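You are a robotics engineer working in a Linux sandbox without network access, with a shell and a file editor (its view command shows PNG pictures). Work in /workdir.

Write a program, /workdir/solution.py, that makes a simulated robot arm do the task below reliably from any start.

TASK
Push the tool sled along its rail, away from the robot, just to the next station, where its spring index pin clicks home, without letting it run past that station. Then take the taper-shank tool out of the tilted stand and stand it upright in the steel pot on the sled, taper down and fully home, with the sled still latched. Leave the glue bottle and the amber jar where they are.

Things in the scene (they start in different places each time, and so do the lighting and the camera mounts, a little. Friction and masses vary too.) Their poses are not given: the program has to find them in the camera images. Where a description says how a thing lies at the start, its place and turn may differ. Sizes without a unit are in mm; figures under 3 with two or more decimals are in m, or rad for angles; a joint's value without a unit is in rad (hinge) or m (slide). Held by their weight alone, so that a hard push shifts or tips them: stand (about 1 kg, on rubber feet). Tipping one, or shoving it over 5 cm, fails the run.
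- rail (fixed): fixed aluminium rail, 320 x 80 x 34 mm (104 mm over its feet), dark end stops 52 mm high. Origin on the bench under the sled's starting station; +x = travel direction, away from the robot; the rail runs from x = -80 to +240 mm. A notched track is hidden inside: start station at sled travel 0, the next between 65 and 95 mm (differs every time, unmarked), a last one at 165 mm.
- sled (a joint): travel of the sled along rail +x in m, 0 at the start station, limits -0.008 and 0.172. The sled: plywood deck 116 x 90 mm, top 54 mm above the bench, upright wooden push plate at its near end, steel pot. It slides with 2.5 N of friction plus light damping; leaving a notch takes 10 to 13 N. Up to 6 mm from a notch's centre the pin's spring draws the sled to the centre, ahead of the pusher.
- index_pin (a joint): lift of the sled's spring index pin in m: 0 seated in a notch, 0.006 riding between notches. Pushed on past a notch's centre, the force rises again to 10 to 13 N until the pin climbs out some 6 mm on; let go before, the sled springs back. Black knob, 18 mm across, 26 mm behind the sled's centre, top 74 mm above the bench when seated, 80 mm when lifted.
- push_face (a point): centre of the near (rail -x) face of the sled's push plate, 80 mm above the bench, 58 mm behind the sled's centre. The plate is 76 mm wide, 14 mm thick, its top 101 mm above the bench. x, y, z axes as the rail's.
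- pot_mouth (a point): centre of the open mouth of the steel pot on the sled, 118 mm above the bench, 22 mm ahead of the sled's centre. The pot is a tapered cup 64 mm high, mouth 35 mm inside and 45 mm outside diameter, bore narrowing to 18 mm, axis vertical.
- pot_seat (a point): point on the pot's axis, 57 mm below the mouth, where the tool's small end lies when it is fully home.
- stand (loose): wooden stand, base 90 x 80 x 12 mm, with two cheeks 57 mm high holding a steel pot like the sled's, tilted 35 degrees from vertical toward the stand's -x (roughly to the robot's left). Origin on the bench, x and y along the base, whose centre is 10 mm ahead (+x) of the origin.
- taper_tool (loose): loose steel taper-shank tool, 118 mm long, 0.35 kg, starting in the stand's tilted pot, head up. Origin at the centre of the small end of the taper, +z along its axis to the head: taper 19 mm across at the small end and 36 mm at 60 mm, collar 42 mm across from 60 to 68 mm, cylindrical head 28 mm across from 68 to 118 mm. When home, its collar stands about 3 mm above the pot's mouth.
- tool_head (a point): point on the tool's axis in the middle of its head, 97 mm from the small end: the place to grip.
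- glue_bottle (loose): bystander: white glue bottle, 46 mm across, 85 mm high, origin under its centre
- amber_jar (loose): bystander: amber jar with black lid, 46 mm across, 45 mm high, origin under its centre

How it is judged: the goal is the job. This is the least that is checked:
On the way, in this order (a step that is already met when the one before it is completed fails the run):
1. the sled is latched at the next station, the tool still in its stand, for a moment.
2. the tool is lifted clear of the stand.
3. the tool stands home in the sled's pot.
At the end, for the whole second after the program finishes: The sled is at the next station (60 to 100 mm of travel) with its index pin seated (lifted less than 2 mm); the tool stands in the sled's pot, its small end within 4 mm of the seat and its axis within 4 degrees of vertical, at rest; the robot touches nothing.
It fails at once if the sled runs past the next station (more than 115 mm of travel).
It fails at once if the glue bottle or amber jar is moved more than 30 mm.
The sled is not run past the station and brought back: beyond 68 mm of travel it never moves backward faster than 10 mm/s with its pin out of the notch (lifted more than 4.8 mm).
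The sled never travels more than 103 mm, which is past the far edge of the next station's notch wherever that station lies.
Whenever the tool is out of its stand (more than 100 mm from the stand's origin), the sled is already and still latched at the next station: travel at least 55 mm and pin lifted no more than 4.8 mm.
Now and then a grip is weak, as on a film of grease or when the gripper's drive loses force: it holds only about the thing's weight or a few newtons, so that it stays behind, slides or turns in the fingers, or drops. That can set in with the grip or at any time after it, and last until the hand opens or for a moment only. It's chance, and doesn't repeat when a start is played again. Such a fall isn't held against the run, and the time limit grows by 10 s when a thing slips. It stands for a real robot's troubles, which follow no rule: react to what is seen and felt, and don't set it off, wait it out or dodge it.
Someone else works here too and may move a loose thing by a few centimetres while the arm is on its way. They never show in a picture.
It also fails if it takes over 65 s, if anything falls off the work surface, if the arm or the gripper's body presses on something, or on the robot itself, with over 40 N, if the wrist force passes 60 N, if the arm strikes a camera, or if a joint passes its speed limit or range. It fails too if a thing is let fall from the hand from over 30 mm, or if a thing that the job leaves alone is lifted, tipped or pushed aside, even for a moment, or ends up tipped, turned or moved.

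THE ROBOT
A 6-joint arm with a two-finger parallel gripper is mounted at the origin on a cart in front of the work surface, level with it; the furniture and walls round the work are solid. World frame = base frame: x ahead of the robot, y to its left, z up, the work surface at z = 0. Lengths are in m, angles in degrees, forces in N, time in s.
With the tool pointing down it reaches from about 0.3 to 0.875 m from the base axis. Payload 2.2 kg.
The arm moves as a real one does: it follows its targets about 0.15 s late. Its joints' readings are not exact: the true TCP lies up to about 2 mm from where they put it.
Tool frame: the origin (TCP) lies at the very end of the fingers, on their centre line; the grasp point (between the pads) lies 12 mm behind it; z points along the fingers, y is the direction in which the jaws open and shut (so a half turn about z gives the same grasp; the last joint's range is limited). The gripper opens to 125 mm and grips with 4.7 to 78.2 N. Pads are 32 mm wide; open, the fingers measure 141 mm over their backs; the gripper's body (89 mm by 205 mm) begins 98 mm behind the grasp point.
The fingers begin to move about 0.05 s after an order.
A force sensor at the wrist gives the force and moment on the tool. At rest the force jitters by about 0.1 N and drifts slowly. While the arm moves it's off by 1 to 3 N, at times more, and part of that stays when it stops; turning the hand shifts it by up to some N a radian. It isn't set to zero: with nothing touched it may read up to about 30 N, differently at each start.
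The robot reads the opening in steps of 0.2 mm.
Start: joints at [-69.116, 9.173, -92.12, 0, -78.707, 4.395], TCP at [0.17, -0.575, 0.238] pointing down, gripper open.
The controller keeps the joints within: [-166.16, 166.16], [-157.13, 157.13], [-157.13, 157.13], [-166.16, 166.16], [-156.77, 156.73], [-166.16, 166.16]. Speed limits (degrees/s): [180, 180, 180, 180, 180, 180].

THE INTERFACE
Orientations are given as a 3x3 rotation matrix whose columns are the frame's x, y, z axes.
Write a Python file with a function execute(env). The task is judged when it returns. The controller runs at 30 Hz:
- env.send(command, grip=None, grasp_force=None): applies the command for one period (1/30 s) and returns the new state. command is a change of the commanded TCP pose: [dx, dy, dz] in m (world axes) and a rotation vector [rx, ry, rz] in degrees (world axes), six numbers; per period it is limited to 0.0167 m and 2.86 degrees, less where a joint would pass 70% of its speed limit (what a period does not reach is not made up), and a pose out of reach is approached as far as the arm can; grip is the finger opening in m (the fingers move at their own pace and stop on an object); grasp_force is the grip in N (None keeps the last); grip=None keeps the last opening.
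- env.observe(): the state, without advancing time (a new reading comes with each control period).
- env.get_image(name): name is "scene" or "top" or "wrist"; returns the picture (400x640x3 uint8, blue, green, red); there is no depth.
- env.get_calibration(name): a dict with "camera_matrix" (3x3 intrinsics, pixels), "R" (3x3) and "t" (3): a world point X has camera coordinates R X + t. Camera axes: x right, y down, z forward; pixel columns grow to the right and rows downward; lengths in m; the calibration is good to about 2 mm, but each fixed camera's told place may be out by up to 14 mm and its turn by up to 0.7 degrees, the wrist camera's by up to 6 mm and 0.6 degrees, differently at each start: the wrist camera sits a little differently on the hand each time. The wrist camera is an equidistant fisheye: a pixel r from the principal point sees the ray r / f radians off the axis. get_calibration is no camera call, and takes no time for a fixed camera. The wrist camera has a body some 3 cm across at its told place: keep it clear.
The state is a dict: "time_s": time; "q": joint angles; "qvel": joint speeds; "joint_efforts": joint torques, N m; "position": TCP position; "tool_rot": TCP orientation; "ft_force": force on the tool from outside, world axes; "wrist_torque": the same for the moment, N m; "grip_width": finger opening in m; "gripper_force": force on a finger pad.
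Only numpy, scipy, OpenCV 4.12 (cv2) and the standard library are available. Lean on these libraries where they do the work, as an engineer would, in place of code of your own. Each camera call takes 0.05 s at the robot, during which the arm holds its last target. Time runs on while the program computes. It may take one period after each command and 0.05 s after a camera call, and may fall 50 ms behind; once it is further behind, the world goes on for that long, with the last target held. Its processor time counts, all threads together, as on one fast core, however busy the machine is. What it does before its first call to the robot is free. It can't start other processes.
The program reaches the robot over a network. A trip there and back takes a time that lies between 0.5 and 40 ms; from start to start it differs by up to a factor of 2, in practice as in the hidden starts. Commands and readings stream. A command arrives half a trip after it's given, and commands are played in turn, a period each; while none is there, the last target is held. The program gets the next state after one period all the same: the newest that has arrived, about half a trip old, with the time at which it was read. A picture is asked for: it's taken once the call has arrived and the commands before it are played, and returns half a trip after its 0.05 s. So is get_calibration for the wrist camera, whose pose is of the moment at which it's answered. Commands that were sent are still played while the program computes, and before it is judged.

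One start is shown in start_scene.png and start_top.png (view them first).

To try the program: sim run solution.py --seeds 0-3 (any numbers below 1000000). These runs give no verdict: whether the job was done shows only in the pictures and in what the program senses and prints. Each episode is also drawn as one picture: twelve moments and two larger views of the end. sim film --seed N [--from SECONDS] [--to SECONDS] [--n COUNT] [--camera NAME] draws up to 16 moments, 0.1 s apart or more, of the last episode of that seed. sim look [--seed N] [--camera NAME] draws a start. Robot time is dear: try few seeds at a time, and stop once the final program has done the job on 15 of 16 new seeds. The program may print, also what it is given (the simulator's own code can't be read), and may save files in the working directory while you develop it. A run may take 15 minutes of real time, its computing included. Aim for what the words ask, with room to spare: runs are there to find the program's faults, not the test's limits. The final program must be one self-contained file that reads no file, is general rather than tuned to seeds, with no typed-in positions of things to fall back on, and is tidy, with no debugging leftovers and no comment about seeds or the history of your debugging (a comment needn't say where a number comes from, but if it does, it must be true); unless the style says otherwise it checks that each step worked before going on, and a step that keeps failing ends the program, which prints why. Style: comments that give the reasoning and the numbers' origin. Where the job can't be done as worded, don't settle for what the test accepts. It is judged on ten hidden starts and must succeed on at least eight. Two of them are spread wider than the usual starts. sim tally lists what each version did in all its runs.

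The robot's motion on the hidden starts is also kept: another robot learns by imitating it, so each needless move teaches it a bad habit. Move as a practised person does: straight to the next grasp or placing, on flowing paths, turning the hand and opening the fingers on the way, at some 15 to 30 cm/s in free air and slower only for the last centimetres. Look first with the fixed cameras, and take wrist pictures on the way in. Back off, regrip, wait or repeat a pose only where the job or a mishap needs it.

View /workdir/start_scene.png

View /workdir/start_top.png

```bash
cd /workdir; ls -la; sim --help; sim run --help; sim look --help; sim film --help; nproc; python3 -V
```

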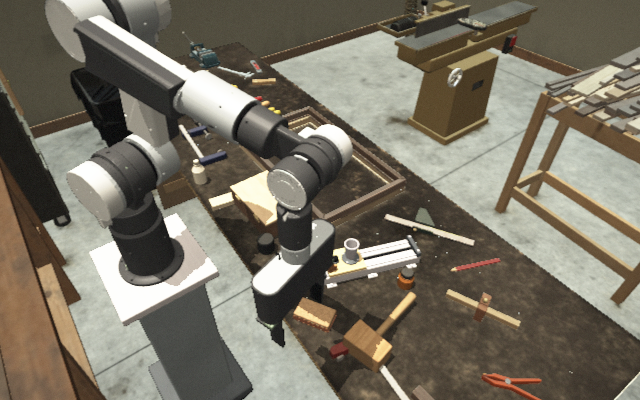

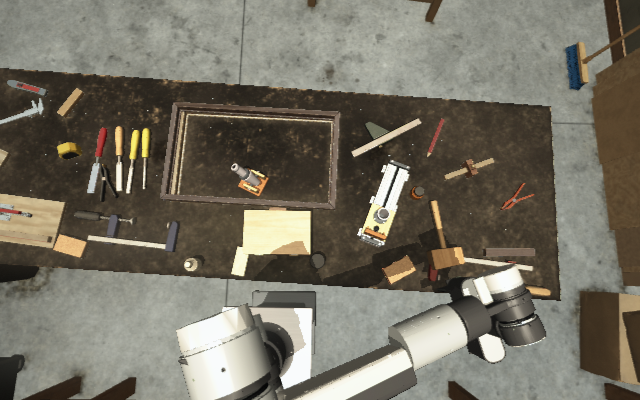

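```text
total 816
drwxr-xr-x  3 agent agent   4096 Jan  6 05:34 .
drwxr-xr-x 23 root  root    4096 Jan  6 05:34 ..
drwxr-xr-x  2 agent agent   4096 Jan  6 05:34 pics
-rw-r--r--  1 agent agent 447410 Jan  1  1970 start_scene.png
-rw-r--r--  1 agent agent 369498 Jan  1  1970 start_top.png
usage: sim [-h] {run,look,film,tally} ...

positional arguments:
  {run,look,film,tally}

options:
  -h, --help            show this help message and exit
usage: sim run [-h] [--seeds SEEDS] [--film] program

positional arguments:
  program

options:
  -h, --help     show this help message and exit
  --seeds SEEDS
  --film
usage: sim look [-h] [--seed SEED] [--camera CAMERA]

options:
  -h, --help       show this help message and exit
  --seed SEED
  --camera CAMERA
usage: sim film [-h] [--seed SEED] [--from START] [--to STOP] [--n N]
                [--camera CAMERA]

options:
  -h, --help       show this help message and exit
  --seed SEED
  --from START
  --to STOP
  --n N
  --camera CAMERA
4
Python 3.13.15
```

```bash
cd /workdir; for s in 0 1 2 3; do sim look --seed $s; done; sim look --seed 0 --camera wrist;  sim look --seed 0 --camera top; ls -la pics; sim tally
```

```text
picture: /workdir/pics/look_1.png
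picture: /workdir/pics/look_2.png
picture: /workdir/pics/look_3.png
picture: /workdir/pics/look_4.png
picture: /workdir/pics/look_5.png
picture: /workdir/pics/look_6.png
total 2456
drwxr-xr-x 2 agent agent   4096 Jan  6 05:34 .
drwxr-xr-x 3 agent agent   4096 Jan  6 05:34 ..
-rw-r--r-- 1 agent agent 435050 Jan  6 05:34 look_1.png
-rw-r--r-- 1 agent agent 446288 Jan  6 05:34 look_2.png
-rw-r--r-- 1 agent agent 447595 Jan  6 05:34 look_3.png
-rw-r--r-- 1 agent agent 445076 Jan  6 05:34 look_4.png
-rw-r--r-- 1 agent agent 343314 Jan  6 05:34 look_5.png
-rw-r--r-- 1 agent agent 378547 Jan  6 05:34 look_6.png
no runs yet
```

View /workdir/pics/look_1.png

View /workdir/pics/look_2.png

View /workdir/pics/look_5.png

View /workdir/pics/look_6.png

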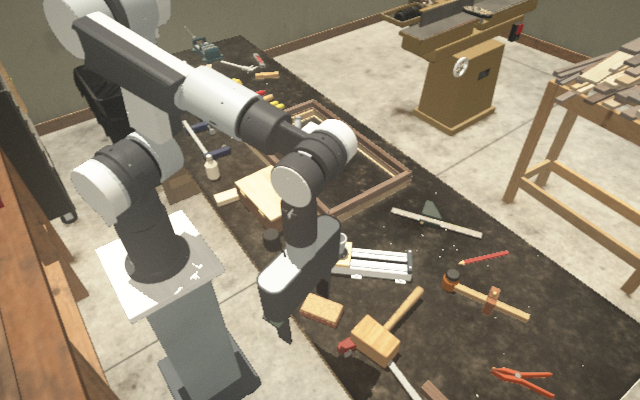

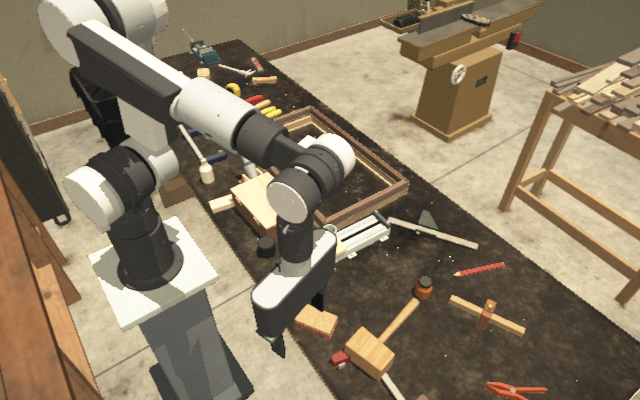

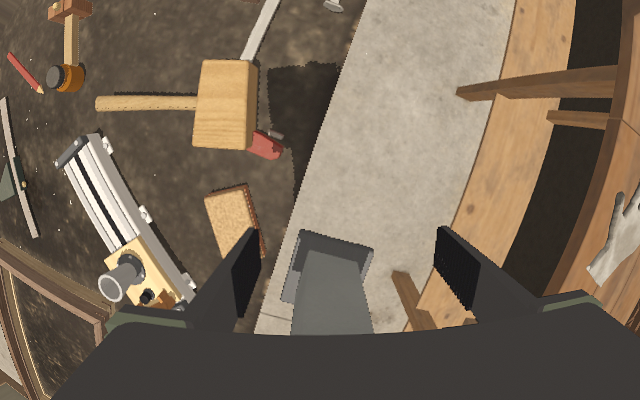

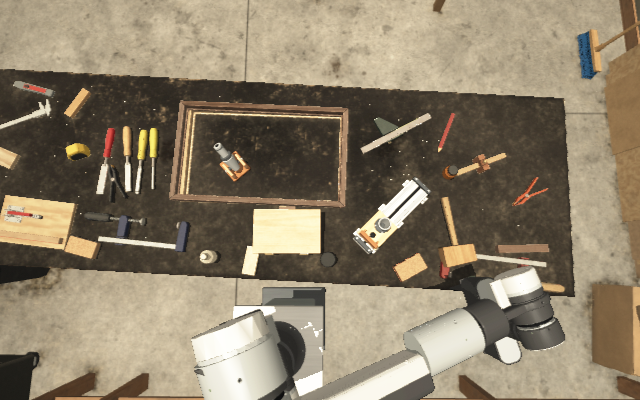

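```bash
cd /workdir; mkdir -p dev data; for s in $(seq 0 23); do p=$(sim look --seed $s --camera top | awk '{print $2}'); cp $p data/looktop_$s.png; done
cat > dev/mont.py <<'E'
import cv2,numpy as np
ims=[cv2.imread(f'data/looktop_{s}.png')[70:300,150:480] for s in range(24)]
cv2.imwrite('dev/m.png',np.vstack([np.hstack(ims[i*6:i*6+6]) for i in range(4)]))
E
python3 dev/mont.py
cat > dev/probe0.py <<'E'
import numpy as np, pickle, time, os
def execute(env):
    np.set_printoptions(precision=4,suppress=True)
    d={}
    s=env.observe(); print(s)
    for n in ['top','scene','wrist']:
        d[n]=(env.get_image(n),env.get_calibration(n)); c=d[n][1]
        print(n,c, -np.array(c['R']).T@np.array(c['t']), env.observe()['time_s'])
    d['s']=s
    print(os.getcwd(), [a for a in dir(env) if not a.startswith('_')])
    pickle.dump(d,open('data/p0_%d.pkl'%len([f for f in os.listdir('data') if f.startswith('p0_')]),'wb'))
E
time sim run dev/probe0.py --seeds 0; ls data pics
```

View /workdir/dev/m.png

```text
seed 0: ran (1.46 s)
  peaks (forces smoothed over 0.04 s; joint_speed as a share of its limit): {'wrist_N': 0.12, 'joint_speed': 0.0}
  printed:
    {'time_s': 0.0, 'q': array([-69.1145,   9.1742, -92.7086,   0.1383, -78.7147,   4.392 ]), 'qvel': array([ 0.0726, -0.0156, -0.1715, -0.0584, -0.1179, -0.0026]), 'joint_efforts': array([  0.0156, -44.0663,  30.1768,  -1.8201,  -0.114 ,   0.0076]), 'position': array([ 0.1693, -0.5701,  0.2329]), 'tool_rot': array([[ 0.2834, -0.959 , -0.0015],
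           [-0.9589, -0.2834,  0.0106],
           [-0.0106, -0.0016, -0.9999]]), 'ft_force': array([  3.7797,   7.3101, -12.2474]), 'wrist_torque': array([ 0.2426, -0.0115,  0.069 ]), 'gripper_force': 0.0, 'grip_width': 0.12509499999999998}
    top {'camera_matrix': array([[379.599 ,   0.    , 320.7308],
           [  0.    , 379.599 , 201.5859],
           [  0.    ,   0.    ,   1.    ]]), 'R': array([[-0.0031, -1.    ,  0.0015],
           [-0.9871,  0.0028, -0.16  ],
           [ 0.16  , -0.002 , -0.9871]]), 't': array([-0.1487,  0.5277,  1.3295])} [ 0.3078 -0.1475  1.397 ] 0.05
    scene {'camera_matrix': array([[424.4249,   0.    , 314.9355],
           [  0.    , 424.4249, 200.7505],
           [  0.    ,   0.    ,   1.    ]]), 'R': array([[ 0.7953, -0.6055, -0.0305],
           [-0.4353, -0.5353, -0.7238],
           [ 0.422 ,  0.5889, -0.6893]]), 't': array([-0.4922,  0.1893,  1.3494])} [-0.0956 -0.9914  1.0522] 0.1083
    wrist {'camera_matrix': array([[316.0971,   0.    , 321.6686],
           [  0.    , 316.0971, 202.7575],
           [  0.    ,   0.    ,   1.    ]]), 'R': array([[-0.959 , -0.2833, -0.0005],
           [-0.2735,  0.9255,  0.2622],
           [-0.0738,  0.2516, -0.965 ]]), 't': array([0.0186, 0.5393, 0.5996])} [ 0.2096 -0.6446  0.4372] 0.1583
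    /workdir ['MotionError', 'get_calibration', 'get_image', 'observe', 'send']
1 run
data:
looktop_0.png
looktop_1.png
looktop_10.png
looktop_11.png
looktop_12.png
looktop_13.png
looktop_14.png
looktop_15.png
looktop_16.png
looktop_17.png
looktop_18.png
looktop_19.png
looktop_2.png
looktop_20.png
looktop_21.png
looktop_22.png
looktop_23.png
looktop_3.png
looktop_4.png
looktop_5.png
looktop_6.png
looktop_7.png
looktop_8.png
looktop_9.png
p0_0.pkl

pics:
look_1.png
look_10.png
look_11.png
look_12.png
look_13.png
look_14.png
look_15.png
look_16.png
look_17.png
look_18.png
look_19.png
look_2.png
look_20.png
look_21.png
look_22.png
look_23.png
look_24.png
look_25.png
look_26.png
look_27.png
look_28.png
look_29.png
look_3.png
look_30.png
look_4.png
look_5.png
look_6.png
look_7.png
look_8.png
look_9.png

real	0m3.449s
user	0m0.026s
sys	0m0.004s
```

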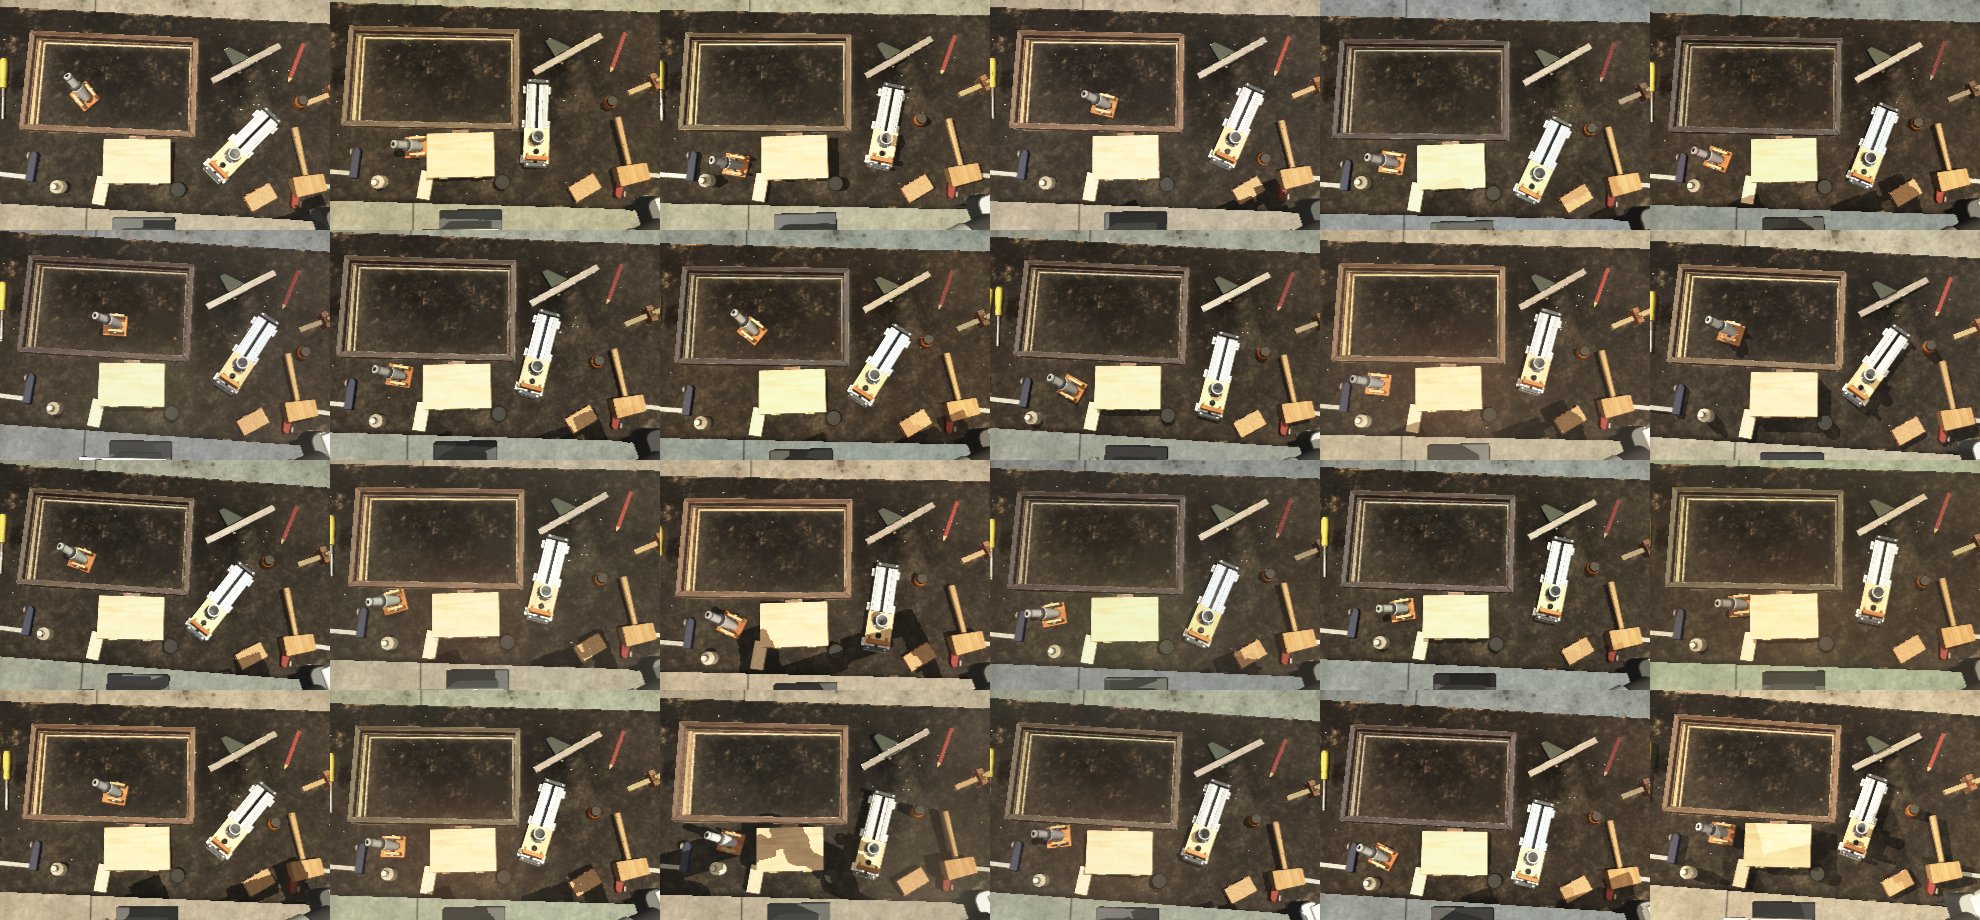

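```bash
cd /workdir; cat > dev/z.py <<'E'
import cv2,numpy as np,pickle
d=pickle.load(open('data/p0_0.pkl','rb'))
im,c=d['top'];K,R,t=c['camera_matrix'],c['R'],c['t']
def bp(u,v,z):
    C=-R.T@t; r=R.T@np.linalg.inv(K)@[u,v,1]; return C+r*(z-C[2])/r[2]
print(bp(384,224,.118),bp(217,146,.12),bp(422,184,.05),bp(362,246,.05),bp(236,170,.012))
a=cv2.resize(im[90:290,160:480],None,fx=5,fy=5,interpolation=cv2.INTER_CUBIC)
cv2.imwrite('dev/m.png',a)
E
python3 dev/z.py
```

View /workdir/dev/m.png

```text
[ 0.43767679 -0.36382908  0.118     ] [0.71225854 0.21125831 0.12      ] [ 0.58960925 -0.51738826  0.05      ] [ 0.36691795 -0.29536619  0.05      ] [0.65299118 0.16667598 0.012     ]
```

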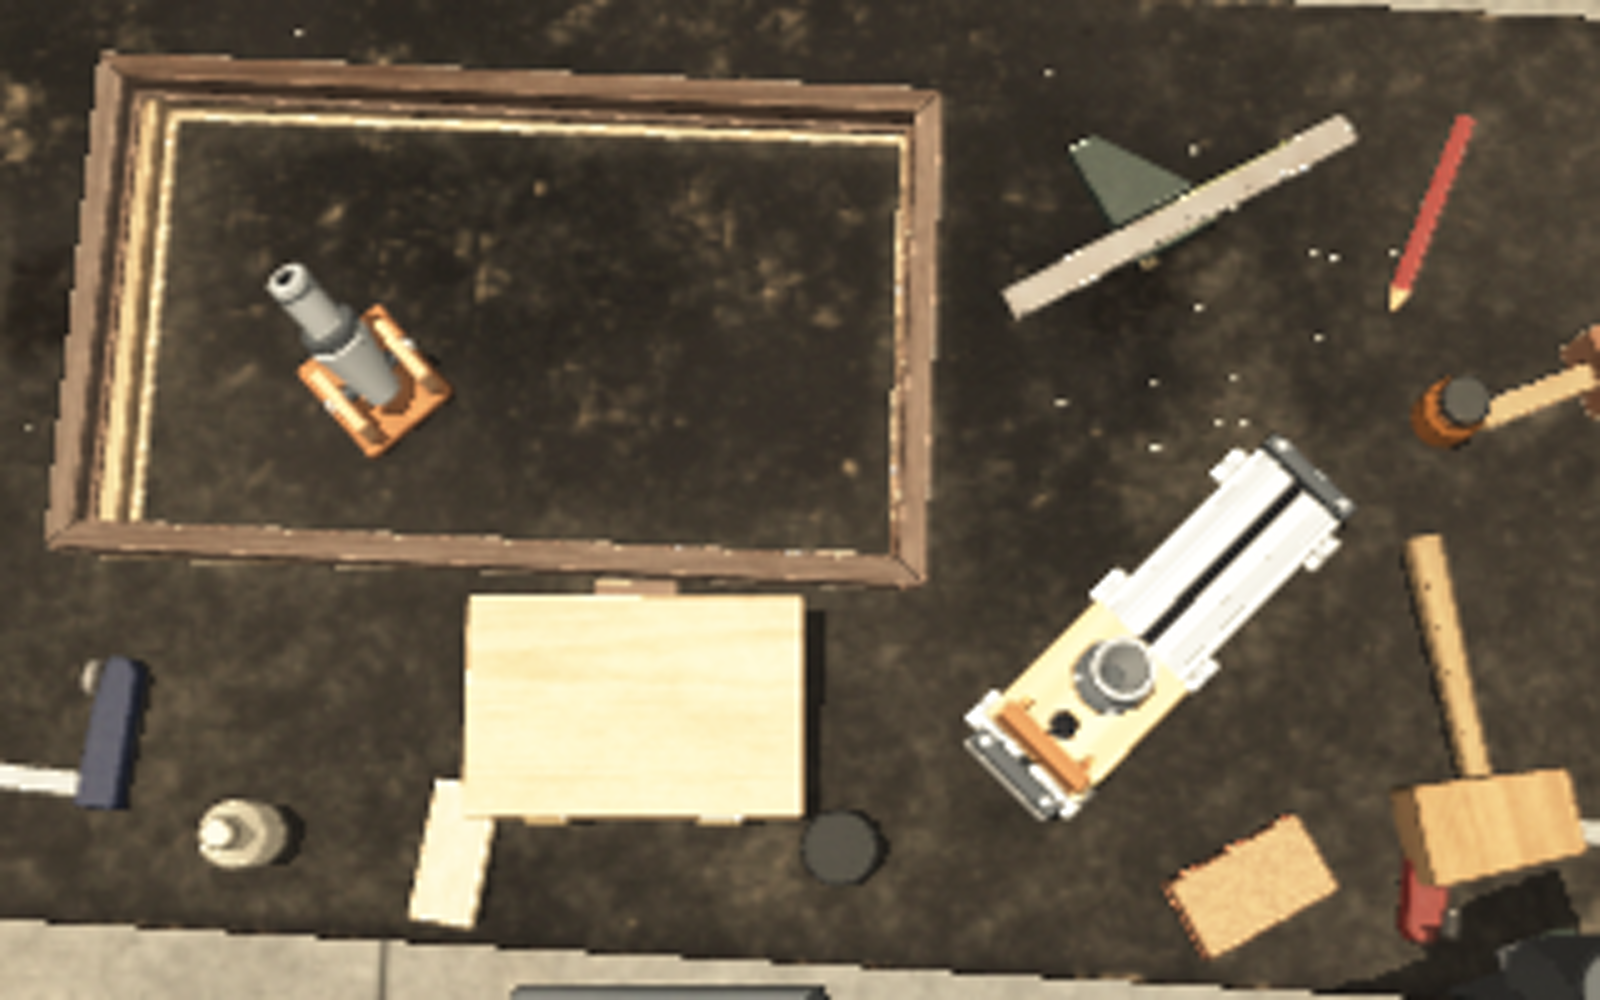

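```bash
cd /workdir; cat > dev/probe1.py <<'E'
import numpy as np, pickle
from scipy.spatial.transform import Rotation as Ro
def down(yaw,tilt=(0,0,0)):
    return Ro.from_rotvec(np.radians(tilt)).as_matrix()@Ro.from_euler('z',yaw,degrees=True).as_matrix()@np.diag([1,-1,-1.])
def execute(env):
    log=[];pics=[]
    s=env.observe(); cur=[s['position'].copy(),s['tool_rot'].copy()]
    def step(p,R,g=None):
        c=np.r_[p-cur[0],np.degrees(Ro.from_matrix(R@cur[1].T).as_rotvec())]
        cur[0],cur[1]=p.copy(),R.copy()
        s=env.send(c,grip=g); log.append((s,p.copy(),R.copy())); return s
    def snap(tag,cam='wrist'):
        s0=env.observe(); im=env.get_image(cam); s1=env.observe(); c=env.get_calibration(cam); s2=env.observe()
        pics.append(dict(tag=tag,cam=cam,im=im,c=c,s0=s0,s1=s1,s=s2))
    def go(p,R,g=None,moving=False,hold=14):
        p=np.array(p);p0,R0=cur[0].copy(),cur[1].copy(); rv=Ro.from_matrix(R@R0.T).as_rotvec()
        n=int(30*max(np.linalg.norm(p-p0)/.2,np.degrees(np.linalg.norm(rv))/45,.6))
        for i in range(1,n+1):
            u=i/n;u=u*u*(3-2*u)
            step(p0+u*(p-p0),Ro.from_rotvec(u*rv).as_matrix()@R0,g)
            if moving and i%12==0: snap('mov')
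        for i in range(hold): step(p,R,g)
    snap('start','top');snap('start')
    pot=np.array([.438,-.364,.118]); st=np.array([.67,.18,.08])
    def look(tgt,yaw,tilt,dist,g=None,tag='',moving=False):
        R=down(yaw,tilt); go(tgt-R[:,2]*dist-R[:,0]*.02,R,g,moving); snap(tag)
    look(pot,-45,(0,0,0),.12,tag='r')
    look(pot,-45,(0,0,0),.04,tag='r')
    look(pot,-45,(-20,-20,0),.07,.06,tag='r')
    look(pot,-45,(25,25,0),.07,.0,tag='r')
    look(pot,-135,(20,-20,0),.08,.125,tag='r')
    look(pot,45,(-20,20,0),.08,.09,tag='r')
    look(pot+[.08,-.08,0],45,(0,0,0),.08,.125,tag='r')
    go([.5,-.1,.28],down(0),moving=True); snap('box'); snap('box','scene'); snap('box','top')
    go([.4,.1,.28],down(0)); snap('box')
    look(st,-53,(0,0,0),.16,tag='s')
    look(st,-53,(-21,28,0),.12,tag='s')
    look(st,-53,(-24,-18,0),.10,tag='s')
    look(st,37,(0,0,0),.10,tag='s')
    look(st,37,(18,-24,0),.10,tag='s')
    look(st,127,(0,0,0),.12,tag='s')
    pickle.dump((log,pics),open('data/p1.pkl','wb'))
E
time sim run dev/probe1.py --seeds 0
cat > dev/z.py <<'E'
import cv2,numpy as np,pickle
log,pics=pickle.load(open('data/p1.pkl','rb'))
for i,p in enumerate(pics): print(i,p['tag'],p['cam'],[round(p[k]['time_s'],4) for k in('s0','s1','s')],p['s']['q'].round(0))
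ims=[p['im'] for p in pics if p['tag'] in('r','s','box')]
while len(ims)%3: ims.append(ims[0]*0)
cv2.imwrite('dev/m.png',np.vstack([np.hstack(ims[i:i+3]) for i in range(0,len(ims),3)]))
E
python3 dev/z.py
```

View /workdir/dev/m.png

```text
seed 0: ran (31.27 s)
  peaks (forces smoothed over 0.04 s; joint_speed as a share of its limit): {'wrist_N': 3.24, 'joint_speed': 0.7}
seed 0 drawn, picture: /workdir/pics/film_2_0.png
1 run
0 start top [0.0, 0.05, 0.05] [-69.   9. -93.   0. -79.   4.]
1 start wrist [0.05, 0.1083, 0.1083] [-69.   9. -93.   0. -79.   4.]
2 r wrist [2.2417, 2.2917, 2.2917] [-35.   2. -99.  -0. -78.  10.]
3 r wrist [3.3583, 3.4167, 3.4167] [ -35.    5. -105.   -0.  -70.   10.]
4 r wrist [4.4833, 4.5333, 4.5333] [ -29.  -27. -137.  -12.  -42.   23.]
5 r wrist [6.4, 6.4583, 6.4583] [ -38.   45.  -56.    4. -113.    7.]
6 r wrist [8.925, 8.975, 8.975] [-56.  11. -96.  27. -80.  72.]
7 r wrist [13.4417, 13.5, 13.5] [-17.  15. -96. -25. -83. -56.]
8 r wrist [14.5667, 14.6167, 14.6167] [-39.  22. -80.   1. -77. -84.]
9 mov wrist [15.0167, 15.075, 15.075] [-37.  19. -83.   1. -77. -78.]
10 mov wrist [15.475, 15.525, 15.525] [-30.  10. -91.   1. -78. -60.]
11 mov wrist [15.925, 15.9833, 15.9833] [-20.   1. -98.   0. -80. -35.]
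12 mov wrist [16.3833, 16.4333, 16.4333] [ -10.   -4. -101.    0.  -82.  -14.]
13 box wrist [17.1333, 17.1917, 17.1917] [  -7.   -5. -102.   -0.  -83.   -7.]
14 box scene [17.1917, 17.2417, 17.2417] [  -7.   -5. -102.   -0.  -83.   -7.]
15 box top [17.2417, 17.2917, 17.2917] [  -7.   -5. -102.   -0.  -83.   -7.]
16 box wrist [18.8583, 18.9167, 18.9167] [  20.  -20. -114.   -0.  -85.   20.]
17 s wrist [20.75, 20.8, 20.8] [ 20.  21. -77.  -1. -82.  73.]
18 s wrist [22.0333, 22.0917, 22.0917] [  25.   78.   -2.   -9. -129.   74.]
19 s wrist [23.5583, 23.6083, 23.6083] [ 39.  17. -99. -32. -66. 104.]
20 s wrist [26.1417, 26.2, 26.2] [ 16.  23. -79.   2. -80. -22.]
21 s wrist [27.3333, 27.3833, 27.3833] [   5.   -3. -114.   24.  -48.  -46.]
22 s wrist [29.9167, 29.975, 29.975] [  18.   26.  -74.   -2.  -82. -110.]

real	0m41.968s
user	0m0.032s
sys	0m0.004s
```

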